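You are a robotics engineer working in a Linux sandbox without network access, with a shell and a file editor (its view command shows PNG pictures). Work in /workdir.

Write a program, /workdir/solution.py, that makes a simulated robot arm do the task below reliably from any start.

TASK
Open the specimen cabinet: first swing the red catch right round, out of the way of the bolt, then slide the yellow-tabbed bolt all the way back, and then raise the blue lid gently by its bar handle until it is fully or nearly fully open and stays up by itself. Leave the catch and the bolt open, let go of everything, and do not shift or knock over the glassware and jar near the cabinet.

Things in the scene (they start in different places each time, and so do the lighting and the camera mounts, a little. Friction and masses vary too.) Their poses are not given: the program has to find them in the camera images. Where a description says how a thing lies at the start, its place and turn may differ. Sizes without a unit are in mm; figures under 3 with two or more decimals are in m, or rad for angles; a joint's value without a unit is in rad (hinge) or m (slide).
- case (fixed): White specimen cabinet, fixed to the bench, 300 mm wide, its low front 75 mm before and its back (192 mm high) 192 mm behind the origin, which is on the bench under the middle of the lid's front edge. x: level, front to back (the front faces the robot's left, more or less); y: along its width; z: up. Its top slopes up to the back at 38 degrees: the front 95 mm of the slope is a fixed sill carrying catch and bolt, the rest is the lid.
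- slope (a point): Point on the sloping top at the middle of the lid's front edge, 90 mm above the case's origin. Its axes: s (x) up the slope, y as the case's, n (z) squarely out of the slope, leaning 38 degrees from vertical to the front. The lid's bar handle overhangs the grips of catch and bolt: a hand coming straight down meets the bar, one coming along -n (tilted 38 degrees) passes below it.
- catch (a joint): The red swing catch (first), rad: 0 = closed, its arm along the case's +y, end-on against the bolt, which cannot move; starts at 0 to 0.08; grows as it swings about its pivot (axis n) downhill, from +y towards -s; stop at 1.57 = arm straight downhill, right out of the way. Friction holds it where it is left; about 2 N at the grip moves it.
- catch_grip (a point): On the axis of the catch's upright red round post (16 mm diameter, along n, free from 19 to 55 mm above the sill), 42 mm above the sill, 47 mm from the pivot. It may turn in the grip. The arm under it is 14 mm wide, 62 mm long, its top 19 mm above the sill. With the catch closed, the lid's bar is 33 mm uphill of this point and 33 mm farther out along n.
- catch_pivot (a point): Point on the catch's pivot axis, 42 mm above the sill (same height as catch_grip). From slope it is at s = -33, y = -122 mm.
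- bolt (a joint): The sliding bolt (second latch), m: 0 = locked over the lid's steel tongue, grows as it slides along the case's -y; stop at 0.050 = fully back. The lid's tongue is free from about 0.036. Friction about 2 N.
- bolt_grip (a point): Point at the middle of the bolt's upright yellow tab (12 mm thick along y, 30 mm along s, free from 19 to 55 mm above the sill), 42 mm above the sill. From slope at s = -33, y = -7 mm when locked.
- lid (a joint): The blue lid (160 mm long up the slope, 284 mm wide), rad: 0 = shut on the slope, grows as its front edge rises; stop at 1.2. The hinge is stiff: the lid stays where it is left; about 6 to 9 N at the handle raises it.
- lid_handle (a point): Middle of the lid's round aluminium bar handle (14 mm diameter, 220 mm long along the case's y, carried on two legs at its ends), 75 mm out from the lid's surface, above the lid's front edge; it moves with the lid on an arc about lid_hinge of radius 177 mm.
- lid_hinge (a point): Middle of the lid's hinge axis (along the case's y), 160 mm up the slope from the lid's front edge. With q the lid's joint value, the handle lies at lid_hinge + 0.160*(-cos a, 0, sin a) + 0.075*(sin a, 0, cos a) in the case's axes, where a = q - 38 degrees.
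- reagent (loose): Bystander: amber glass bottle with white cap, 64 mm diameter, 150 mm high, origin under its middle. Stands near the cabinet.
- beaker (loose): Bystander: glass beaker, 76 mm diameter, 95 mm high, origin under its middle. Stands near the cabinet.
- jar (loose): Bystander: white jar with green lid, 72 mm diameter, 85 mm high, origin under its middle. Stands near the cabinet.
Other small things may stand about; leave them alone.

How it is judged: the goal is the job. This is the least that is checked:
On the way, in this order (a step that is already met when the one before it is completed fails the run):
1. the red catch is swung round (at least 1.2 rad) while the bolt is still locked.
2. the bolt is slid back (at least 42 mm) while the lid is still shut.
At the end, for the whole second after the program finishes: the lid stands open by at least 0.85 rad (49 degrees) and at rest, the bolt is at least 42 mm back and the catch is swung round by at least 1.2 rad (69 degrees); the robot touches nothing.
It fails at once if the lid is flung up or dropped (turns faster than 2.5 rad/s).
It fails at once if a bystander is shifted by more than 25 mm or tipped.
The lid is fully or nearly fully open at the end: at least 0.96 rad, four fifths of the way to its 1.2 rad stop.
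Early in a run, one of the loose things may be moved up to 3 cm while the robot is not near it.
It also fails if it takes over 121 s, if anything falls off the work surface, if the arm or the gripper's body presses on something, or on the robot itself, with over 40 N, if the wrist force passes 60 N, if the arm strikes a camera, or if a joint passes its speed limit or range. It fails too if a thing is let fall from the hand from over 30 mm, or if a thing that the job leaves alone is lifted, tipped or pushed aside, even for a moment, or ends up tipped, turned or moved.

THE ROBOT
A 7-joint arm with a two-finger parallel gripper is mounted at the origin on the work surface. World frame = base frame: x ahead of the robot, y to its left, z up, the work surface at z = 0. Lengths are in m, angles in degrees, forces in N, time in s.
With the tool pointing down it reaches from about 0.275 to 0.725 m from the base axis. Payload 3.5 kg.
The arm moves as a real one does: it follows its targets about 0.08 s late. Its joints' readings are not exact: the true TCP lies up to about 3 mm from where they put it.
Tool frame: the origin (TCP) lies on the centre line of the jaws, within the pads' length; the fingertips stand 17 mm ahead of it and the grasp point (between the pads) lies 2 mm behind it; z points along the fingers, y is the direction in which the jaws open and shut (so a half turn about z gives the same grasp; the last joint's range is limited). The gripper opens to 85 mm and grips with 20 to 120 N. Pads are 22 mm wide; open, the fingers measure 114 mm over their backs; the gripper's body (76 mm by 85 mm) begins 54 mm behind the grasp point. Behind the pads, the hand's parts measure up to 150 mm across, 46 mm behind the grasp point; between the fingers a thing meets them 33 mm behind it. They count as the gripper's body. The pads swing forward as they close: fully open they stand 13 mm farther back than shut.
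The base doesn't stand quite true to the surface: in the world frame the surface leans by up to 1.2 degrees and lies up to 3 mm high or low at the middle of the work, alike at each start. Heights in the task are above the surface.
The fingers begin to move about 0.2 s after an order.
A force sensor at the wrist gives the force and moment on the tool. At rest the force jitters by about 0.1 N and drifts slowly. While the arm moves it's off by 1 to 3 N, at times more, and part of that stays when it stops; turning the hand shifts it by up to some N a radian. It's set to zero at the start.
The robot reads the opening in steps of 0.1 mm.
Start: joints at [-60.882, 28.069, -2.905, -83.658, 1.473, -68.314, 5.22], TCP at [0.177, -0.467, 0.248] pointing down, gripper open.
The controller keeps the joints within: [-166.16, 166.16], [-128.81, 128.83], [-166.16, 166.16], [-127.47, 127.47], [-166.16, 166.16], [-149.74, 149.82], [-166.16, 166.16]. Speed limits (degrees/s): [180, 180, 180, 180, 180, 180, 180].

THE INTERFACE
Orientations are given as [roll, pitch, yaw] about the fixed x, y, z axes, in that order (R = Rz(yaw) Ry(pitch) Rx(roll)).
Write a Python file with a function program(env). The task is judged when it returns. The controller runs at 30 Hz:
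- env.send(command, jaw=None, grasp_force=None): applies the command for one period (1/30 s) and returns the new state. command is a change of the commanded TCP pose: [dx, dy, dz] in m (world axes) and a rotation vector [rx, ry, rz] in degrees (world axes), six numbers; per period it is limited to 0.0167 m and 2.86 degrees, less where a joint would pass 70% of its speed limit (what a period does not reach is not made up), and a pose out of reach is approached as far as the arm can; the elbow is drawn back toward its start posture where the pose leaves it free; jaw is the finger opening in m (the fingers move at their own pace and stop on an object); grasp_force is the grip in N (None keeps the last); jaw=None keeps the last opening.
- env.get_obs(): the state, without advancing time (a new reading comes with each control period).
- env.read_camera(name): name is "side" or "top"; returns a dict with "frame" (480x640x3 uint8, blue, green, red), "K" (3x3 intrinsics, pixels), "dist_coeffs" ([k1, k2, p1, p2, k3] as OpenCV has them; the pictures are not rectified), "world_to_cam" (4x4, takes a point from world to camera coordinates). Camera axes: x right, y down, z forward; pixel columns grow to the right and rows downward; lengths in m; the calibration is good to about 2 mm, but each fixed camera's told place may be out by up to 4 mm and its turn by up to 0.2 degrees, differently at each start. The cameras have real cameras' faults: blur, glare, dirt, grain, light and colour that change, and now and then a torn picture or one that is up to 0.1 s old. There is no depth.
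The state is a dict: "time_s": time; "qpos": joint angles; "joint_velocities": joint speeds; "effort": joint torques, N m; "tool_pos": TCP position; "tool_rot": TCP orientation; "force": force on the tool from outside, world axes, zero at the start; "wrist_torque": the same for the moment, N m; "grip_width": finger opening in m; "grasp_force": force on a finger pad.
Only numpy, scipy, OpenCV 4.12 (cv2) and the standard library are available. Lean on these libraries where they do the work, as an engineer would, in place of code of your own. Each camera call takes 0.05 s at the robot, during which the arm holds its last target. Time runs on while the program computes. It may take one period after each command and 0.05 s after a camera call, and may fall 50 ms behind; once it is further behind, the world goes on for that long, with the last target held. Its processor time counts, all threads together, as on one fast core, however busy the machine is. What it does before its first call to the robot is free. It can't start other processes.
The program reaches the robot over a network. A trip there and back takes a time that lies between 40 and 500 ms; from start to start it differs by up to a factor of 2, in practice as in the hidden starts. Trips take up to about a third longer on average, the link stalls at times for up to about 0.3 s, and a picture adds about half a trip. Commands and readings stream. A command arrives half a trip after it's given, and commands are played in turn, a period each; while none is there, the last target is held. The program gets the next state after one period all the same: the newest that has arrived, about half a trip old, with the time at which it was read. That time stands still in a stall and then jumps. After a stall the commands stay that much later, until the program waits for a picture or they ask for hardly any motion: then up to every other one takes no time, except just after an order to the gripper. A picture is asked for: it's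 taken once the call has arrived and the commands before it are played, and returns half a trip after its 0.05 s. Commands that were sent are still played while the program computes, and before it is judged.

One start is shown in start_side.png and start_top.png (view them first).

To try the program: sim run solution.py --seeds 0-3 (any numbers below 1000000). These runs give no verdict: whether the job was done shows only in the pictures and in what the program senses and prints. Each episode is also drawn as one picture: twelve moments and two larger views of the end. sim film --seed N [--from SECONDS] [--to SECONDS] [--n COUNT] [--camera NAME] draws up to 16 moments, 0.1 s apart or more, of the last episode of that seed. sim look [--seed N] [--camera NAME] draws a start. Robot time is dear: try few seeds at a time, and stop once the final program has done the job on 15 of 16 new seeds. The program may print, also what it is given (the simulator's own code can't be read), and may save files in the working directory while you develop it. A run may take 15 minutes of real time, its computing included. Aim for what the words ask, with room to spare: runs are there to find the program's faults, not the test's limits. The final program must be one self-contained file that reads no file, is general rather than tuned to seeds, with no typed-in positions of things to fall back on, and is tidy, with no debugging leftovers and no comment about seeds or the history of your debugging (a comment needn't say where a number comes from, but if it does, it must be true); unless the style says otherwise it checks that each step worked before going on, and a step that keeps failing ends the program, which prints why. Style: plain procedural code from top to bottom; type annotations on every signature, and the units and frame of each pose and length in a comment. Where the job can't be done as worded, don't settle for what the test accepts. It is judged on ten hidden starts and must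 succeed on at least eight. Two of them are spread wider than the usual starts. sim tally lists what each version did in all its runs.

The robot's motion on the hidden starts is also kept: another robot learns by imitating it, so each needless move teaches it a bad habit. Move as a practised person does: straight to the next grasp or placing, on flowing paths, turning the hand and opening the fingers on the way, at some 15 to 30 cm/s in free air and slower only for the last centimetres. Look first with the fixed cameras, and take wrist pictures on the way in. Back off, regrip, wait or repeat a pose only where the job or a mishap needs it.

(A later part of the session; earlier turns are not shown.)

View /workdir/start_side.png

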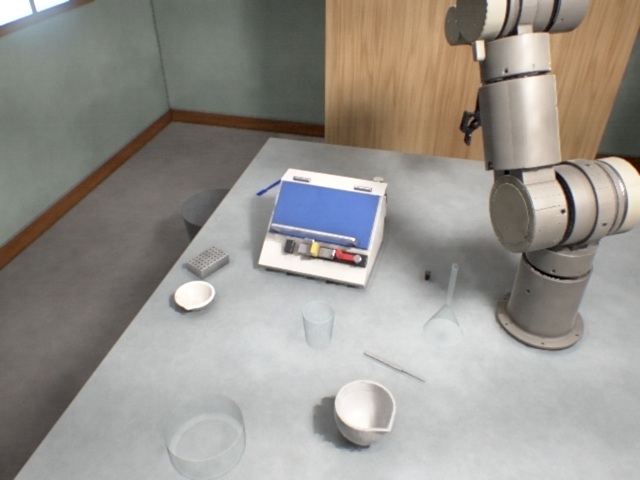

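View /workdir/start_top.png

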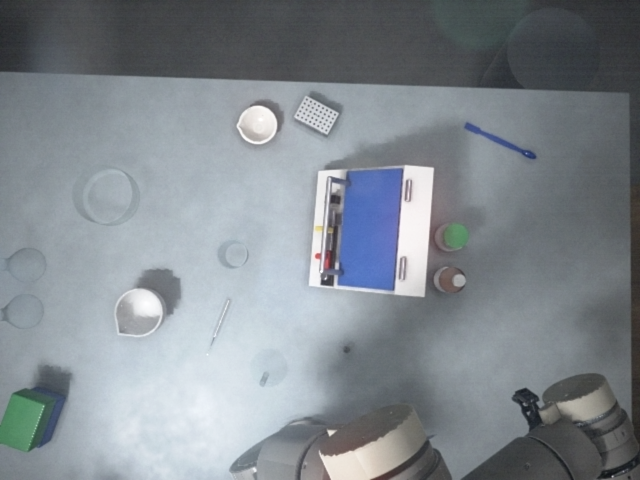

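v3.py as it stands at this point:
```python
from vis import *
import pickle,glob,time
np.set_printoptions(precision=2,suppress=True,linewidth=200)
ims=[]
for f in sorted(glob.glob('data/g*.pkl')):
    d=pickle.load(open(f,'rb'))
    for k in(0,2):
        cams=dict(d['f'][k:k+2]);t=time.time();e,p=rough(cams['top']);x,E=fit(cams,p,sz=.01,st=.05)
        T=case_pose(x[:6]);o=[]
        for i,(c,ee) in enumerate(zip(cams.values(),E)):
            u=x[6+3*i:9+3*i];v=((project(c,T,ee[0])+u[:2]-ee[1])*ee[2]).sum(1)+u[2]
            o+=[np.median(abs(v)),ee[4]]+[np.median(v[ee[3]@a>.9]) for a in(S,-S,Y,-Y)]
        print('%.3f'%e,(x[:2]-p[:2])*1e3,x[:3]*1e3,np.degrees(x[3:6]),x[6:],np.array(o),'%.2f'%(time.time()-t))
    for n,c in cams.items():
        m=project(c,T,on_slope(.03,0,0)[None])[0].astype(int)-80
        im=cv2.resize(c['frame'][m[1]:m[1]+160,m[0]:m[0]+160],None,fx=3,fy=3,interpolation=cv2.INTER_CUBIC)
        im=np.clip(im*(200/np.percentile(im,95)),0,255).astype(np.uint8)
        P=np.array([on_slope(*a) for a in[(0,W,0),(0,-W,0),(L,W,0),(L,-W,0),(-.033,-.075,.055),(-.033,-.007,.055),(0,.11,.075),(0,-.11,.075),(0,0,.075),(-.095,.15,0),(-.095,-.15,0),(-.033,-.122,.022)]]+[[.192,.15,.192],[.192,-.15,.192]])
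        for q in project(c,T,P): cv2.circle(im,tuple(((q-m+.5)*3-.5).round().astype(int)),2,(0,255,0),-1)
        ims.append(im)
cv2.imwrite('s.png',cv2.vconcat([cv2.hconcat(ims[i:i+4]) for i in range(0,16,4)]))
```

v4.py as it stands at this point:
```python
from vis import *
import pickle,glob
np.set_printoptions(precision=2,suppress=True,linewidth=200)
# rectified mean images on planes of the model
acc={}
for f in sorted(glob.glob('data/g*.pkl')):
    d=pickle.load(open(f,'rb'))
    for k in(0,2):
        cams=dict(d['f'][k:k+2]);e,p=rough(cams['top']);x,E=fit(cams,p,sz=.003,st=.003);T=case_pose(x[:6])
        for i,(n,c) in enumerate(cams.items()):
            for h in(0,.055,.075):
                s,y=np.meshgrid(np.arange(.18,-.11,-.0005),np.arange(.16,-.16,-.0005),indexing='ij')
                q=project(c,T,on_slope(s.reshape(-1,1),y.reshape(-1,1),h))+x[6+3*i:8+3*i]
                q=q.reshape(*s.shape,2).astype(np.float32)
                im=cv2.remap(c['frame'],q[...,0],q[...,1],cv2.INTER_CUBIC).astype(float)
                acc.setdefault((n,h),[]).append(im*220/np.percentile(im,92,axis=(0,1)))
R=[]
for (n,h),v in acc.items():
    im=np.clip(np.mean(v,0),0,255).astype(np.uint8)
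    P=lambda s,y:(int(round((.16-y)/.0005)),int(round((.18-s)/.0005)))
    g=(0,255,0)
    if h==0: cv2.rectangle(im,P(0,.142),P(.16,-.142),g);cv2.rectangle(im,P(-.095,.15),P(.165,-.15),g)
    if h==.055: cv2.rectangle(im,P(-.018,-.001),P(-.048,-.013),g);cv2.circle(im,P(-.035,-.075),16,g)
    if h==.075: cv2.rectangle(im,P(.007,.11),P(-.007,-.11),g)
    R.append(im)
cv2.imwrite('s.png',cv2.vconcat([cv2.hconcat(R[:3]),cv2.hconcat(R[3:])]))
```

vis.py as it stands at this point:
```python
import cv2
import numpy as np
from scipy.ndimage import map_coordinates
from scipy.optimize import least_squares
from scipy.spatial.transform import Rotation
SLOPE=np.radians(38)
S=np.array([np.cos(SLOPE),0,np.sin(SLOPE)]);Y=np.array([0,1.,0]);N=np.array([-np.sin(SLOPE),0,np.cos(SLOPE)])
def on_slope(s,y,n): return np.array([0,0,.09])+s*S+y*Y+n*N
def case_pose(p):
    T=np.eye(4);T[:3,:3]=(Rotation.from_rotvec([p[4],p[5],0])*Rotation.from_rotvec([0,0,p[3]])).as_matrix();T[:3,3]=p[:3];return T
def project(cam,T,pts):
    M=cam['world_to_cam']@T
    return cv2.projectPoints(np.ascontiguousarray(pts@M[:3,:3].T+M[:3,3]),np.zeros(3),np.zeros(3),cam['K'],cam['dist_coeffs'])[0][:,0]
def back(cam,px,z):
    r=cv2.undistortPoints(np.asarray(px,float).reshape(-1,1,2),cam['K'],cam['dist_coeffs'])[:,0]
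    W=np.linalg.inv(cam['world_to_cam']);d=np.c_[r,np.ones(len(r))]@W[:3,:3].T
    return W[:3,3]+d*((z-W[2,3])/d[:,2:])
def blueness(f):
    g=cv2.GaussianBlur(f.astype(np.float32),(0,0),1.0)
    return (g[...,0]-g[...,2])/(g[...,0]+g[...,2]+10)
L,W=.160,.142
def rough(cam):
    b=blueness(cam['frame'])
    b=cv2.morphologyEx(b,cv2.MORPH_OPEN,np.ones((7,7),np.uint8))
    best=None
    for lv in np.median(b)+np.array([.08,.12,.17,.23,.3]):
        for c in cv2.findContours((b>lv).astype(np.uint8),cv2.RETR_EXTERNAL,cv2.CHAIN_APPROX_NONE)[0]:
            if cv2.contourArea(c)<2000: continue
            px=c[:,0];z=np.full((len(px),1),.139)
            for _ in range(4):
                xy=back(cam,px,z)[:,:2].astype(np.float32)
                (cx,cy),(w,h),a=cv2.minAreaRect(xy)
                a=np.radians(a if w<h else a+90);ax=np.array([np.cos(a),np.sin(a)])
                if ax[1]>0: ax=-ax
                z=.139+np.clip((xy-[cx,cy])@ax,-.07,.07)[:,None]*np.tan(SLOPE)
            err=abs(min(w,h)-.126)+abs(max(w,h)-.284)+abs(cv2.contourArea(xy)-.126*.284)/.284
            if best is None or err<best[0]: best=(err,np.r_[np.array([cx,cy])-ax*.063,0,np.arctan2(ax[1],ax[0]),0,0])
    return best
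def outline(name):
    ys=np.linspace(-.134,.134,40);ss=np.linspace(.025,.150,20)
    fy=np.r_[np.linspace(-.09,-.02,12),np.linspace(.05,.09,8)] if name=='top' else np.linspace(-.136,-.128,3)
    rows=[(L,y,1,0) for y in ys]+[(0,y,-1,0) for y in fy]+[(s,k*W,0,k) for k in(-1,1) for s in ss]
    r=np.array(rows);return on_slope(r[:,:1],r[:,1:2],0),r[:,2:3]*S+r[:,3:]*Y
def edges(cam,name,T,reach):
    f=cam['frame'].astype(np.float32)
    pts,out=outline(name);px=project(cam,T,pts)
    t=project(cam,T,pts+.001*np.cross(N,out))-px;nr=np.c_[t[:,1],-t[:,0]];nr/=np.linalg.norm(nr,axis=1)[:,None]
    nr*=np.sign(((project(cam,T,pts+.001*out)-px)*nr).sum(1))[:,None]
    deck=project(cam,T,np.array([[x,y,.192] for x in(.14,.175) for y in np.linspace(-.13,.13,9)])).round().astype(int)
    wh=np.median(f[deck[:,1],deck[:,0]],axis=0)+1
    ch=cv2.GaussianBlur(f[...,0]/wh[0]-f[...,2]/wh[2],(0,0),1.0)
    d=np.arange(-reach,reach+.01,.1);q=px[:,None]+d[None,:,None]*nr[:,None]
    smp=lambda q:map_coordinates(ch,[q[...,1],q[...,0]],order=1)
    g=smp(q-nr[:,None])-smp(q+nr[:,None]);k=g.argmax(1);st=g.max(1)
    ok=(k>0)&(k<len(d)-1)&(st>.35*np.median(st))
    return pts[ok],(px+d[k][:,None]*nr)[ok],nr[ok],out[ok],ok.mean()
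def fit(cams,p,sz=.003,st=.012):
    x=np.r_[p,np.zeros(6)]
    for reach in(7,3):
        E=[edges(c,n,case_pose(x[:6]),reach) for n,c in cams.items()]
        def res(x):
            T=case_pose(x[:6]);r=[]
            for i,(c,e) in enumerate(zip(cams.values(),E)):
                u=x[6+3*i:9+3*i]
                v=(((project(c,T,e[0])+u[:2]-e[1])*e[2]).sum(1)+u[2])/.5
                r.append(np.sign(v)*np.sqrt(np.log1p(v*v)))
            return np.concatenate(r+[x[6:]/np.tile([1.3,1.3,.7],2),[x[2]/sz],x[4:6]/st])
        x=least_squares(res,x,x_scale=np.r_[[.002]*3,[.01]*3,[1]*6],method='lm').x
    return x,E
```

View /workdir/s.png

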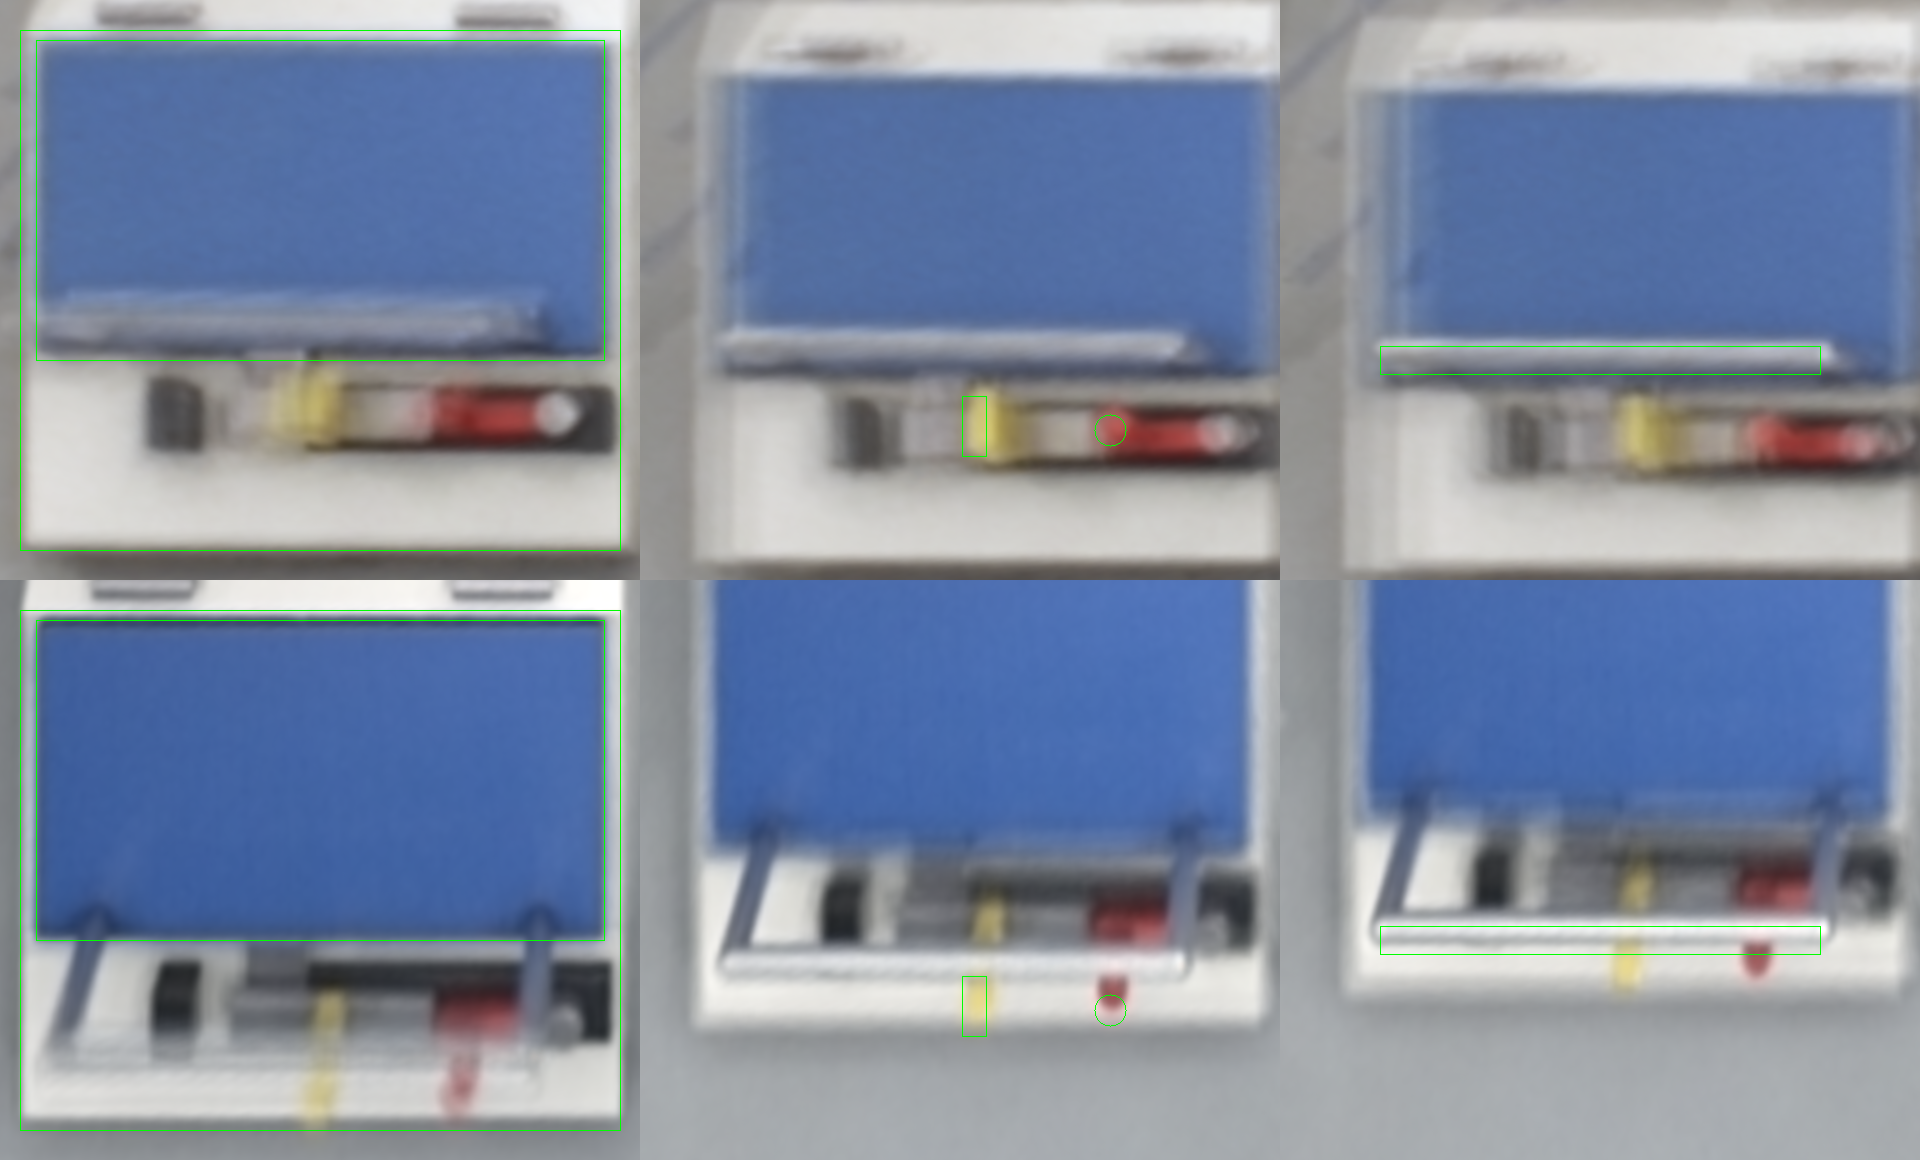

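```bash
cd /workdir; sed -i 's/^L,W=.160,.142/L,W,H=.157,.142,.004/; s/on_slope(r\[:,:1\],r\[:,1:2\],0)/on_slope(r[:,:1],r[:,1:2],H)/' vis.py; python3 v3.py 2>/dev/null; sed -i 's/st=.003/st=.01/' v4.py; python3 v4.py
```

View /workdir/s.png

```text
0.008 [ 0.02 -2.51] [700.3   22.83   4.3 ] [-103.19    0.01   -0.82] [-0.82  0.68 -0.07  0.87  0.24 -0.23] [ 0.19  1.    0.03  0.53 -0.02 -0.07  0.23  1.    0.02  0.04 -0.02 -0.04] 0.05
0.008 [-0.13 -2.81] [700.26  22.5    4.44] [-103.1    -0.12   -0.89] [-0.82  0.67 -0.16  0.88  0.25 -0.31] [ 0.16  1.    0.01  0.34 -0.07 -0.06  0.21  1.    0.02  0.06 -0.05 -0.05] 0.05
0.007 [ 3.31 -2.89] [608.88 -64.86   0.02] [-82.49  -0.26  -0.59] [-0.68  0.15  0.61  0.45  0.62 -0.1 ] [ 0.27  0.93 -0.07  4.06 -0.06  0.    0.23  1.   -0.   -0.    0.   -0.04] 0.05
0.007 [ 3.74 -2.76] [609.21 -64.75   0.19] [-82.51  -0.23  -0.69] [-0.71  0.15  0.56  0.46  0.65 -0.13] [ 0.26  0.93 -0.09  4.07 -0.04 -0.03  0.25  1.   -0.01  0.03 -0.   -0.03] 0.05
0.007 [-0.08 -2.91] [626.14   1.74   6.97] [-82.68   1.54  -0.29] [ 0.1  -0.67 -0.32 -0.41  0.29 -0.2 ] [ 0.23  1.    0.04  0.05 -0.   -0.03  0.2   1.   -0.01 -0.05  0.01 -0.01] 0.05
0.007 [-0.33 -2.77] [625.89   1.88   7.37] [-82.66   1.5   -0.26] [ 0.05 -0.58 -0.3  -0.32  0.2  -0.25] [ 0.22  1.    0.01  0.06 -0.05 -0.02  0.21  1.   -0.03  0.03  0.02  0.02] 0.05
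0.008 [-4.44 -3.03] [667.72 -10.07   2.43] [-103.76    0.56   -0.62] [ 1.06  0.4  -0.13 -0.   -1.25 -0.15] [ 0.15  1.   -0.    0.31 -0.03 -0.06  0.22  1.    0.03  0.04 -0.01  0.  ] 0.05
0.008 [-4.4  -2.93] [667.79  -9.98   2.37] [-103.75    0.61   -0.64] [ 1.08  0.38 -0.13 -0.02 -1.23 -0.16] [ 0.13  1.   -0.03  0.29 -0.04 -0.05  0.23  1.    0.06  0.03 -0.05  0.  ] 0.05
0.007 [ 0.66 -1.13] [ 685.75 -109.76   -2.24] [-114.41    0.91   -0.72] [-0.99  0.09 -0.9   0.2   0.73  0.  ] [ 0.27  0.89 -0.14  0.89 -0.17 -0.04  0.18  1.   -0.01  0.   -0.06  0.03] 0.07
0.007 [-0.07 -0.92] [ 685.07 -109.8    -1.83] [-114.51    0.75   -0.49] [-0.98  0.13 -0.86  0.24  0.6   0.01] [ 0.37  0.95 -0.14  0.78 -0.31 -0.01  0.16  1.    0.02 -0.01 -0.02 -0.02] 0.05
0.007 [ 1.12 -3.29] [ 627.99 -136.92    4.1 ] [-97.05   0.14  -1.14] [-0.31 -0.25 -0.44  0.06  0.29 -0.33] [ 0.19  1.    0.01  0.32 -0.06 -0.08  0.23  1.    0.01  0.   -0.02  0.02] 0.05
0.007 [ 0.97 -3.59] [ 627.53 -137.07    3.04] [-97.28   0.36  -0.67] [-0.28 -0.39 -0.22 -0.06  0.3  -0.26] [ 0.22  0.99  0.01  0.27 -0.02 -0.05  0.22  1.    0.02 -0.04 -0.01  0.02] 0.05
0.008 [ 1.35 -5.67] [566.69 -17.16  -1.44] [-97.46   0.8   -0.49] [-0.16 -0.75 -0.28 -0.64  0.61  0.09] [ 0.24  0.99 -0.06 -0.23  0.07  0.03  0.21  1.   -0.   -0.02  0.06  0.04] 0.05
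0.008 [ 1.18 -5.69] [566.53 -17.18  -1.11] [-97.49   0.68  -0.46] [-0.19 -0.65 -0.3  -0.56  0.58  0.08] [ 0.22  0.99 -0.05 -0.2  -0.03  0.03  0.22  1.    0.04  0.02  0.05 -0.02] 0.05
0.007 [ 4.8  -4.84] [617.39 138.61   1.44] [-89.38   0.2   -0.5 ] [-0.64 -0.55 -0.07 -0.36  0.76 -0.09] [ 0.22  1.   -0.02 -0.13 -0.01  0.03  0.14  1.    0.02 -0.04  0.    0.03] 0.05
0.008 [ 3.24 -5.55] [617.7  138.72   1.71] [-89.36   0.21  -0.58] [-0.6  -0.48 -0.07 -0.29  0.85 -0.12] [ 0.19  1.   -0.01 -0.14  0.01  0.07  0.15  1.   -0.01 -0.04  0.    0.02] 0.05
```

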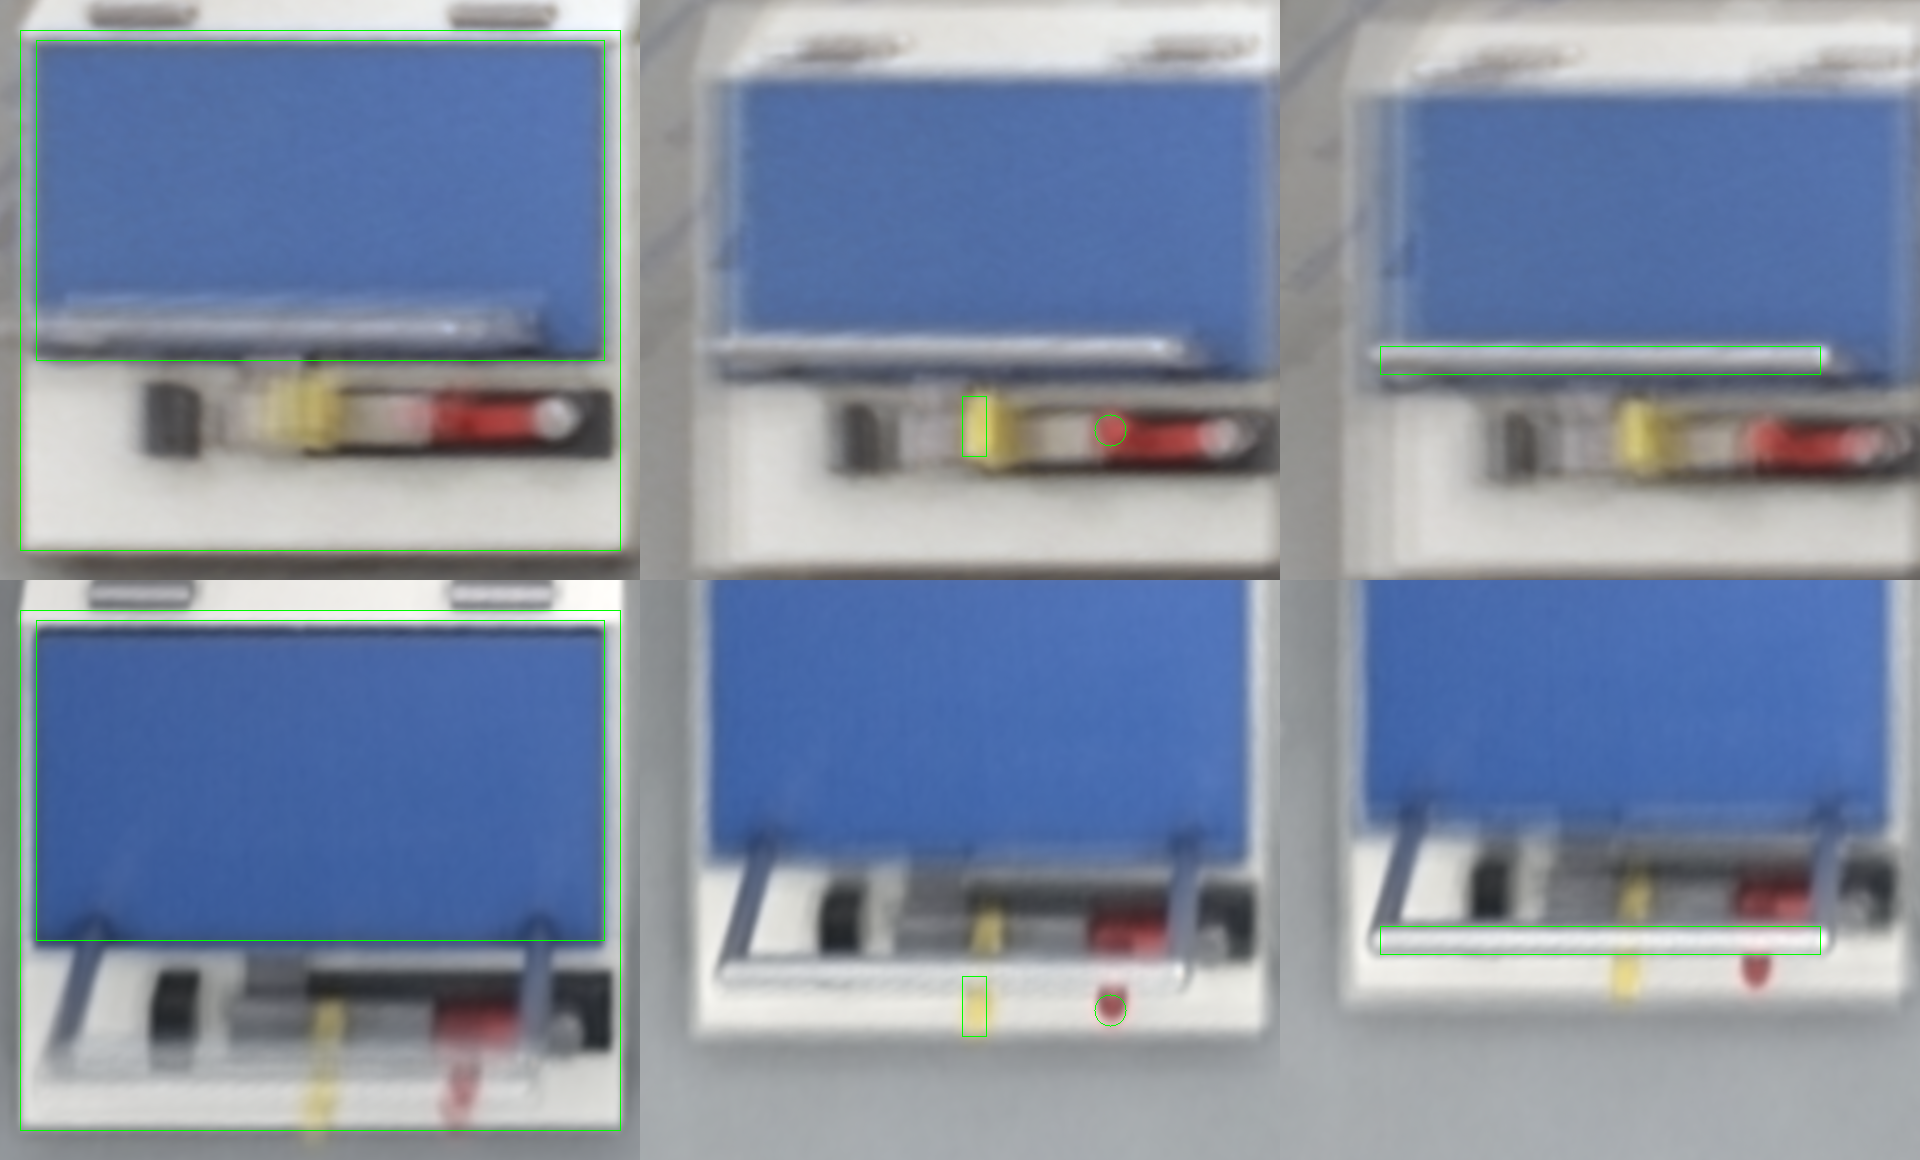

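```bash
cd /workdir; cat > logwrap.txt <<'E'

_program = program
def program(env):
    import pickle
    class P:
        log=[];pics=[]
        def send(s,c,jaw=None,grasp_force=None):
            o=env.send(c,jaw=jaw,grasp_force=grasp_force);s.log.append((np.array(c),jaw,o));return o
        def get_obs(s): return env.get_obs()
        def read_camera(s,n):
            c=env.read_camera(n);s.pics.append((n,c));return c
    p=P();o0=env.get_obs()
    try: _program(p)
    finally:
        tag='%08d'%(abs(p.pics[0][1]['world_to_cam'][0,3])*1e10%1e8);print('tag',tag)
        pickle.dump(dict(o0=o0,log=p.log,pics=p.pics),open(f'/workdir/data/r{tag}.pkl','wb'))
E
cat > exp1.txt <<'E'
from scipy.interpolate import CubicSpline
from scipy.spatial.transform import Slerp
def program(env):
    cams={n:env.read_camera(n) for n in('top','side')}
    x,E=fit(cams,rough(cams['top'])[1]);T=case_pose(x[:6]);print(x.round(4))
    o=env.get_obs();st=dict(p=o['tool_pos'].copy(),R=Rotation.from_euler('xyz',o['tool_rot'],degrees=True),n=0)
    Rc=Rotation.from_matrix(T[:3,:3]);w=lambda p:T[:3,:3]@p+T[:3,3]
    def step(p,R,jaw=None):
        o=env.send(np.r_[p-st['p'],(R*st['R'].inv()).as_rotvec(degrees=True)],jaw=jaw,grasp_force=20);st.update(p=p,R=R,o=o,n=st['n']+1)
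    def hold(t,jaw=None,name=''):
        for _ in range(int(t*30)): step(st['p'],st['R'],jaw)
        o=st['o'];print(name,st['n'],o['time_s'],'err',((o['tool_pos']-st['p'])*1e3).round(1),'F',(np.array([S,Y,N])@T[:3,:3].T@o['force']).round(1),o['grip_width'],round(o['grasp_force'],1),o['qpos'].round(0))
    def tt(t):
        u=np.linspace(0,1,int(t*30)+1)[1:];return u*u*(3-2*u)
    def move(pts,R,t,jaw=None,r0=0,r1=.8):
        P=np.array([st['p']]+[w(p) for p in pts]);d=np.r_[0,np.cumsum(np.linalg.norm(np.diff(P,axis=0),axis=1))];d/=d[-1]
        c=CubicSpline(d,P,bc_type='natural');sl=Slerp([0,1],Rotation.concatenate([st['R'],R]))
        for u in tt(t): step(c(u),sl(np.clip((u-r0)/(r1-r0),0,1)),jaw)
    R1=Rc*Rotation.from_matrix(np.c_[S,-Y,-N]);R2=Rc*Rotation.from_matrix(np.c_[Y,S,-N])
    move([np.array([.15,-.18,.30]),on_slope(-.035,-.08,.18),on_slope(-.036,-.075,.10),on_slope(-.036,-.075,.047)],R1,5,.045)
    hold(.7,name='at');hold(1.2,0,'grip')
    for u in tt(2): a=.04+1.5*u;step(w(on_slope(-.034-.047*np.sin(a),-.122+.047*np.cos(a),.047)),R1)
    hold(.7,name='swung');hold(.8,.045,'open')
    move([on_slope(-.075,-.118,.085),on_slope(-.05,-.06,.10),on_slope(-.036,-.01,.085),on_slope(-.036,-.007,.047)],R1,2)
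    hold(.5,name='at');hold(1.2,0,'grip')
    move([on_slope(-.036,-.056,.047)],R1,1.2);hold(.7,name='slid');hold(.8,.045,'open')
    move([on_slope(-.038,-.056,.09),on_slope(-.03,-.05,.125)],R1,1)
    move([on_slope(0,-.04,.125)],R2,2,r1=1)
    move([on_slope(0,-.04,.073)],R2,1);hold(.5,name='at');hold(1.2,0,'grip')
    Hn=on_slope(.16,-.04,0);v=on_slope(0,-.04,.073)-Hn
    for u in tt(4):
        r=Rotation.from_rotvec([0,1.14*u,0]);step(w(Hn+r.apply(v)),Rc*Rotation.from_rotvec([0,.5*u,0])*Rc.inv()*R2)
    hold(.7,name='up');hold(.8,.045,'open')
    move([T[:3,:3].T@(st['p']-.05*st['R'].as_matrix()[:,2]-T[:3,3])],st['R'],1);hold(.5)
E
cat vis.py exp1.txt logwrap.txt > exp1.py; sim run exp1.py --seeds 3
```

```text
seed 3: ran (32.38 s)
  peaks (forces smoothed over 0.04 s; joint_speed as a share of its limit): {'wrist_N': 28.62, 'joint_speed': 0.35}
  printed:
    [ 6.0850e-01 -6.4500e-02  3.0000e-04 -1.4391e+00 -2.1000e-03 -8.3000e-03
      4.8940e-01  6.2800e-01 -1.4800e-01 -7.4190e-01  1.1270e-01  5.4900e-01]
    at 171 6.85 err [-0.6 -4.3  2.3] F [-0.4 -0.4 -0.6] 0.044982 0.0 [ 35.  54. -16. -94. -32. -50. 132.]
    grip 207 8.0417 err [-2.3 -3.5  2.1] F [ -1.  -11.2   9.5] 0.015232 24.2 [ 36.  55. -17. -93. -30. -50. 131.]
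    swung 288 10.75 err [ 4.9  4.5 -1.6] F [-17.1  14.1 -14.9] 0.015232 21.9 [ 44.  57. -20. -98. -27. -44. 135.]
    open 312 11.55 err [ 1.5 -2.   2.5] F [ 0.6 -1.4 -0.5] 0.038437 0.0 [ 44.  57. -20. -98. -26. -45. 135.]
    at 387 14.05 err [-0.1 -2.8  2. ] F [-0.4 -0.6 -0.4] 0.044982 0.0 [ 31.  60. -15. -78. -29. -57. 124.]
    grip 423 15.2417 err [-2.1 -3.2  2.3] F [ -2.1 -17.3  17.7] 0.011543000000000001 27.0 [ 31.  60. -15. -78. -29. -58. 124.]
    slid 480 17.1417 err [ 2.2 -2.4  2.4] F [-2.5  1.9  9. ] 0.011543000000000001 25.5 [ 36.  57. -18. -88. -28. -51. 127.]
    open 504 17.95 err [ 0.9 -3.7  2.4] F [-0.4  0.   0.1] 0.034867 0.0 [ 36.  57. -18. -88. -28. -51. 127.]
    at 639 22.4417 err [-0.3 -4.2  2. ] F [ 0.1 -0.5 -0.6] 0.044982 0.0 [ 28.  49.  -8. -89. -37. -58.  39.]
    grip 675 23.65 err [ 0.  -1.8  1.3] F [-6.9 -1.5 -0.6] 0.013209 25.3 [ 30.  51. -11. -88. -34. -57.  37.]
    up 816 28.3417 err [-0.5 -1.8  3.8] F [-7.9  3.1  9.4] 0.013209 23.5 [  2.  32.  -0. -64.  -9. -81.  -4.]
    open 840 29.15 err [-1.4 -5.2  4.2] F [-1.  -0.6 -0.1] 0.036414 0.0 [  2.  32.  -0. -64. -10. -82.  -4.]
     885 30.6417 err [ 0.3 -3.   2.3] F [-0.1 -0.4 -0.3] 0.044982 0.0 [  2.  31.   2. -57. -11. -90.  -4.]
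    tag 05793318
seed 3 drawn, picture: /workdir/pics/film_9_3.png
1 run
```

View /workdir/pics/film_9_3.png

```bash
cd /workdir; cat > plot.py <<'E'
import pickle,sys,numpy as np,cv2
from vis import *
def load(tag):
    d=pickle.load(open(f'data/r{tag}.pkl','rb'));L=d['log'];G=lambda k:np.array([l[2][k] for l in L])
    return d,np.array([l[0] for l in L]),G
def panel(t,ys,title,W=1800,H=230):
    im=np.full((H,W,3),255,np.uint8);lo,hi=ys.min(),ys.max()+1e-9
    X=lambda t_:(t_/t.max()*(W-60)+50);Yy=lambda y:H-10-(y-lo)/(hi-lo)*(H-25)
    for k in range(int(t.max())+1): cv2.line(im,(int(X(k)),0),(int(X(k)),H),(225,225,225));cv2.putText(im,str(k),(int(X(k)),H-2),0,.35,(0,0,0))
    for v in list(np.linspace(lo,hi,5))+[0]: cv2.line(im,(50,int(Yy(v))),(W,int(Yy(v))),(210,210,210) if v else (120,120,120));cv2.putText(im,'%.1f'%v,(0,int(Yy(v))+4),0,.4,(0,0,0))
    for y,c in zip(ys.T,[(0,0,255),(0,160,0),(255,0,0),(0,0,0),(200,0,200),(200,200,0),(0,150,255)]): cv2.polylines(im,[np.c_[X(t),Yy(y)].astype(np.int32)],False,c,1,cv2.LINE_AA)
    cv2.putText(im,title,(60,14),0,.5,(0,0,0));return im
if __name__=='__main__':
    d,C,G=load(sys.argv[1]);cams=dict(d['pics'][:2]);x,_=fit(cams,rough(cams['top'])[1]);T=case_pose(x[:6]);B=T[:3,:3]@np.c_[S,Y,N]
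    t=G('time_s');o=T[:3,:3]@on_slope(0,0,0)+T[:3,3]
    p=(G('tool_pos')-o)@B*1e3
    cv2.imwrite('s.png',cv2.vconcat([panel(t,np.clip(p,-130,200),'pos s y n'),panel(t,G('force')@B,'force s y n'),panel(t,np.c_[G('grip_width')*1e3,G('grasp_force')],'width, grasp'),panel(t,np.c_[np.linalg.norm(C[:,:3],axis=1)*3e3,np.linalg.norm(C[:,3:],axis=1)*10],'cmd speed cm/s, deg*10'),panel(t,G('qpos'),'q'),panel(t,(t-np.arange(len(t))/30)[:,None],'t-n/30')]))
E
python3 plot.py 05793318
cat > kin.py <<'E'
from plot import *
d,C,G=load('05793318');q=np.radians(G('qpos'))[::8];P=G('tool_pos')[::8];R=Rotation.from_euler('xyz',G('tool_rot')[::8],degrees=True)
import itertools
def fk(q,sg,l):
    R=Rotation.identity(len(q));p=np.zeros((len(q),3))
    for i in range(7):
        ax=np.array([0,0,1.]) if i%2==0 else np.array([0,1.,0])
        R=R*Rotation.from_rotvec(q[:,i:i+1]*ax*sg[i])
        if i%2==0: p=p+R.apply([0,0,l[i//2]])
    return p,R
best=[]
for sg in itertools.product([1,-1],repeat=7):
    A=np.stack([fk(q,sg,e)[0].ravel() for e in np.eye(4)],1);l=np.linalg.lstsq(A,P.ravel())[0]
    r=fk(q,sg,l)[1].inv()*R
    best.append((np.std(A@l-P.ravel())+(r*r.mean().inv()).magnitude().mean(),sg,l,r.mean().as_rotvec(degrees=True)))
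for b in sorted(best,key=lambda b:b[0])[:3]:print(b)
E
python3 kin.py
```

View /workdir/s.png

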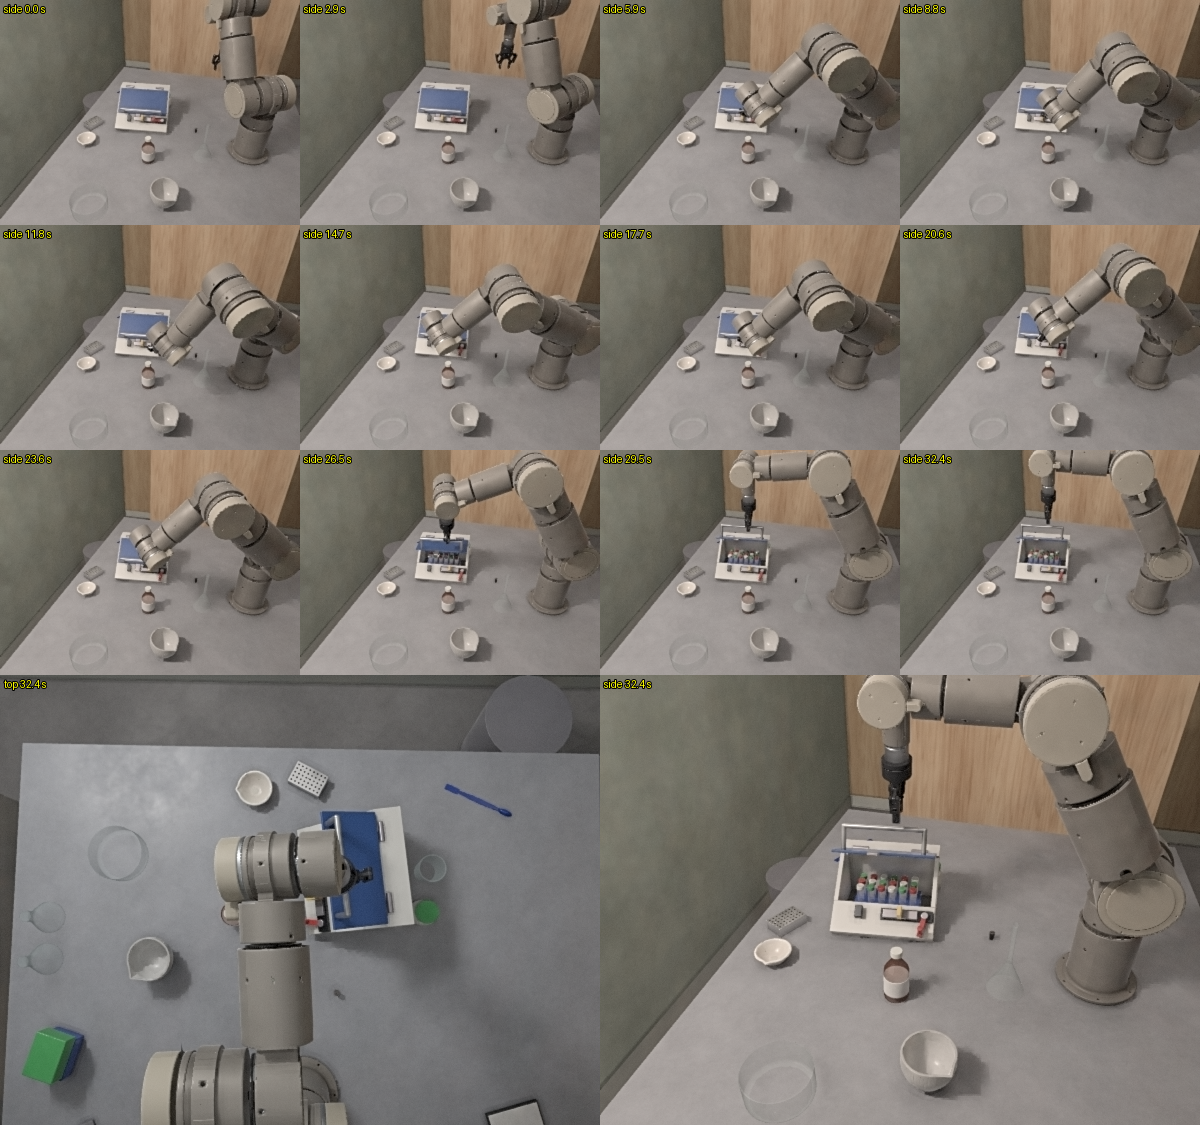

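```text
(np.float64(0.015677055069496428), (1, 1, 1, -1, 1, -1, 1), array([0.39944495, 0.48773188, 0.28613506, 0.4444437 ]), array([ 6.32164653e-15, -0.00000000e+00,  1.79999601e+02]))
(np.float64(0.3636481095086751), (1, 1, -1, -1, 1, -1, 1), array([0.62738542, 0.75484084, 0.01852465, 0.98748819]), array([  17.7843926 ,    5.51276173, -162.85416885]))
(np.float64(0.37782885160424634), (1, 1, 1, 1, -1, -1, -1), array([ 0.42867609,  0.39147325, -0.43813616, -0.24081759]), array([-178.47834928,    3.83664595,  -12.47801052]))
```

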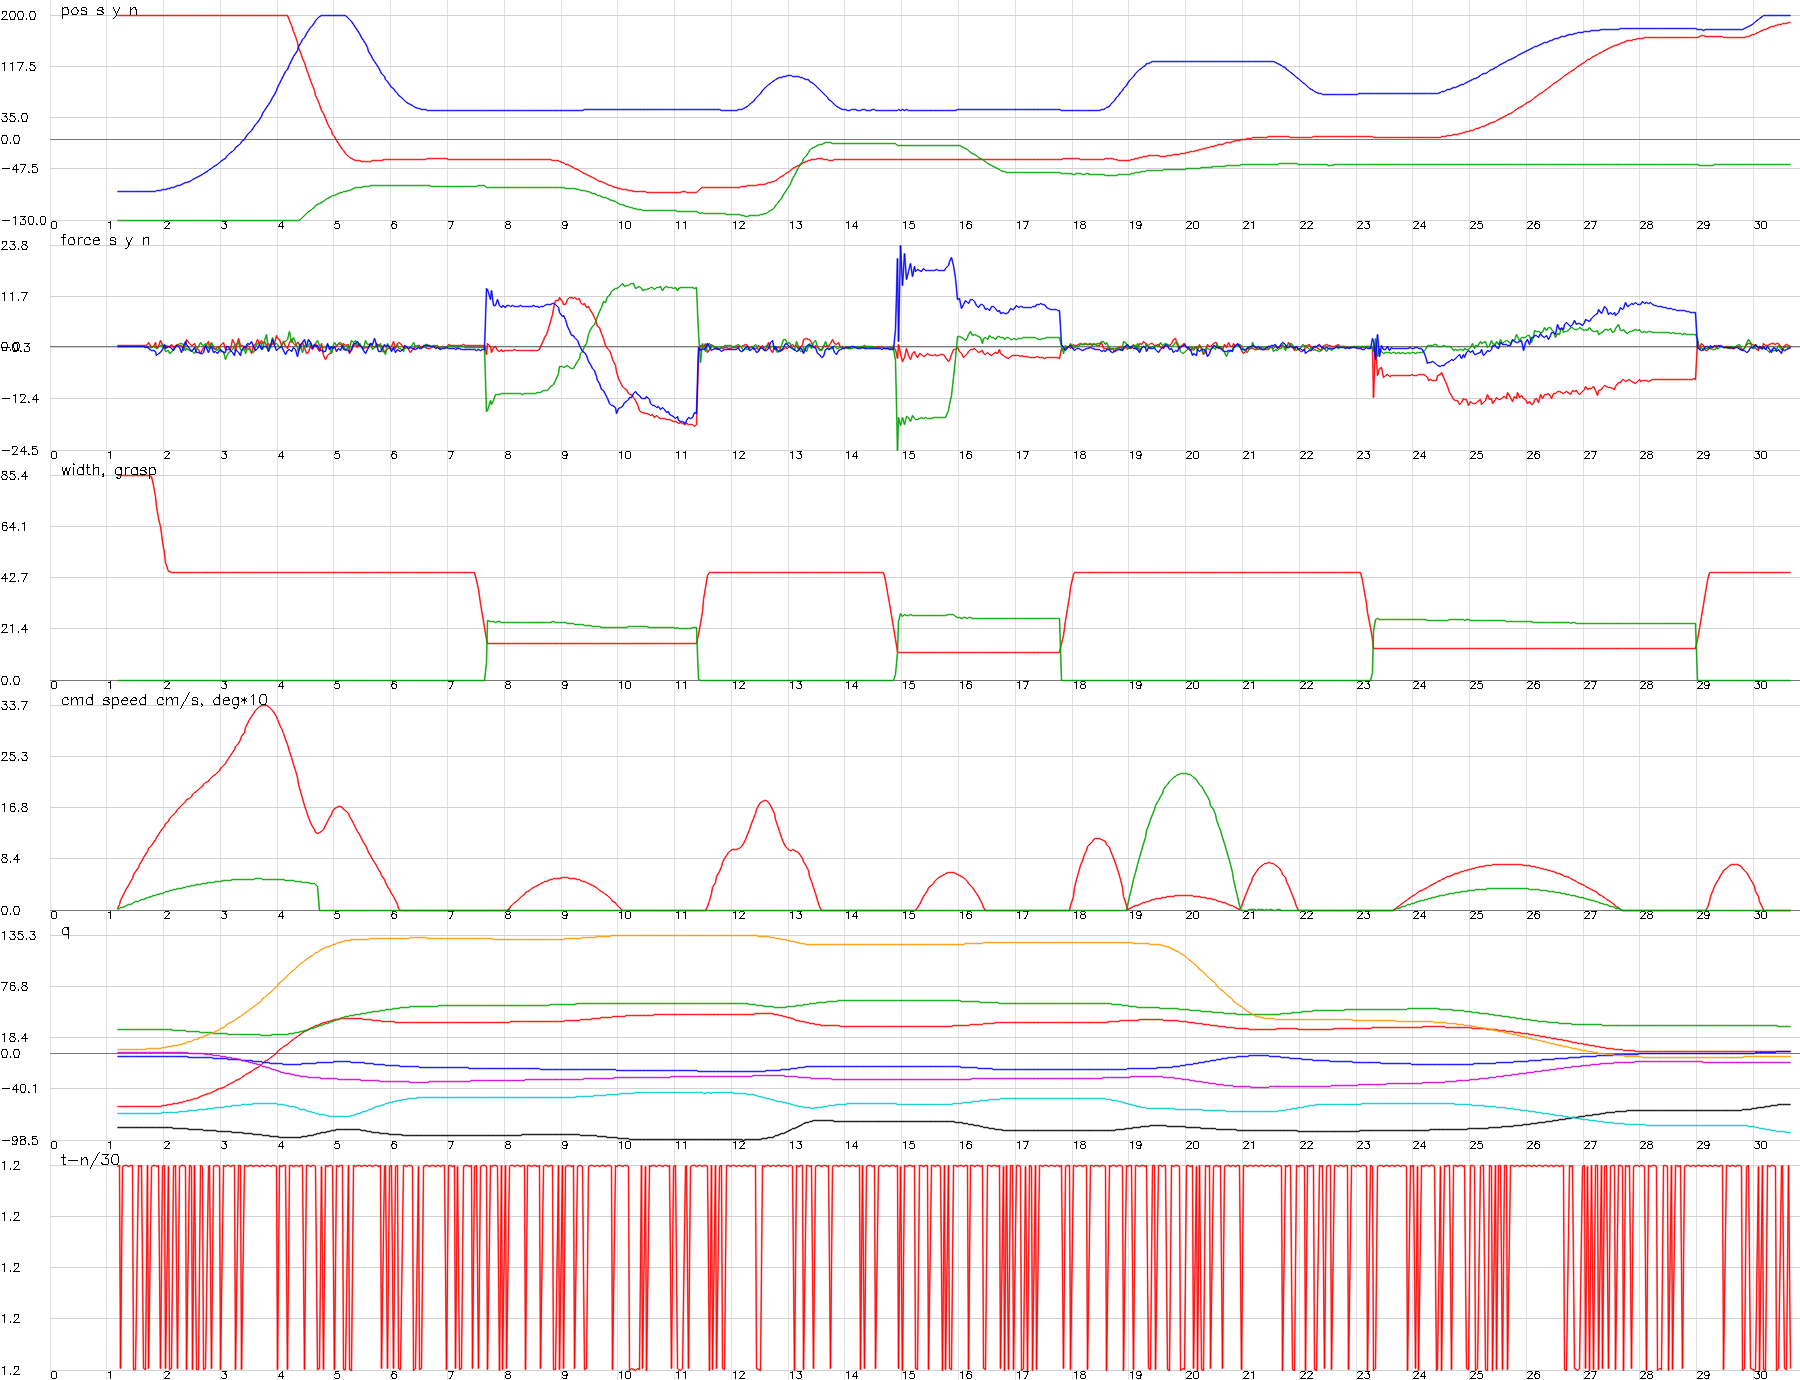

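```bash
cd /workdir; cat > kin.py <<'E'
from plot import *
np.set_printoptions(precision=4,suppress=True,linewidth=200)
sg=(1,1,1,-1,1,-1,1)
def fk(q,l,full=False):
    R=Rotation.identity(len(q));p=np.tile(l[0],(len(q),1));ps=[];axs=[]
    for i in range(7):
        ax=(np.array([0,0,1.]) if i%2==0 else np.array([0,1.,0]))*sg[i]
        ps.append(p);axs.append(R.apply(ax))
        R=R*Rotation.from_rotvec(q[:,i:i+1]*ax);p=p+R.apply(l[i+1])
    R=R*Rotation.from_rotvec([0,0,np.pi])
    return (p,R,np.array(ps),np.array(axs)) if full else (p,R)
d,C,G=load('05793318');q=np.radians(G('qpos'))[::4];P=G('tool_pos')[::4]
idx=[(1,2),(1,0),(3,2),(2,1),(3,0),(5,2),(4,1),(5,0),(7,2),(6,1),(6,0)]
def mk(v):
    l=np.zeros((8,3))
    for k,a in zip(idx,v): l[k]=a
    return l
A=np.stack([fk(q,mk(e))[0].ravel() for e in np.eye(len(idx))],1);v=np.linalg.lstsq(A,P.ravel())[0];LK=mk(v)
if __name__=='__main__': print(v,np.std(A@v-P.ravel()))
E
python3 kin.py
cat > by.py <<'E'
from vis import *
import pickle,glob
ims=[]
for f in sorted(glob.glob('data/g*.pkl')):
    d=pickle.load(open(f,'rb'));cams=dict(d['f'][:2]);x,E=fit(cams,rough(cams['top'])[1]);T=case_pose(x[:6])
    X,Yy=np.meshgrid(np.arange(-.45,.35,.002),np.arange(.3,-.3,-.002))
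    q=project(cams['top'],T,np.c_[X.ravel(),Yy.ravel(),np.full(X.size,.09)]).reshape(*X.shape,2).astype(np.float32)
    im=cv2.remap(cams['top']['frame'],q[...,0],q[...,1],1);im=np.clip(im*(150/np.median(im)),0,255).astype(np.uint8)
    for k in range(25,400,50): im[:,k]=(0,255,0) if k!=225 else (0,0,255)
    for k in range(0,300,50): im[k]=(0,255,0) if k!=150 else (0,0,255)
    ims.append(im)
cv2.imwrite('t.png',cv2.vconcat([cv2.hconcat(ims[:4]),cv2.hconcat(ims[4:])]))
E
python3 by.py
```

View /workdir/t.png

```text
[ 0.3447  0.      0.4167  0.1194  0.      0.3311 -0.0993 -0.      0.3441 -0.0761 -0.    ] 3.09216202280954e-15
```

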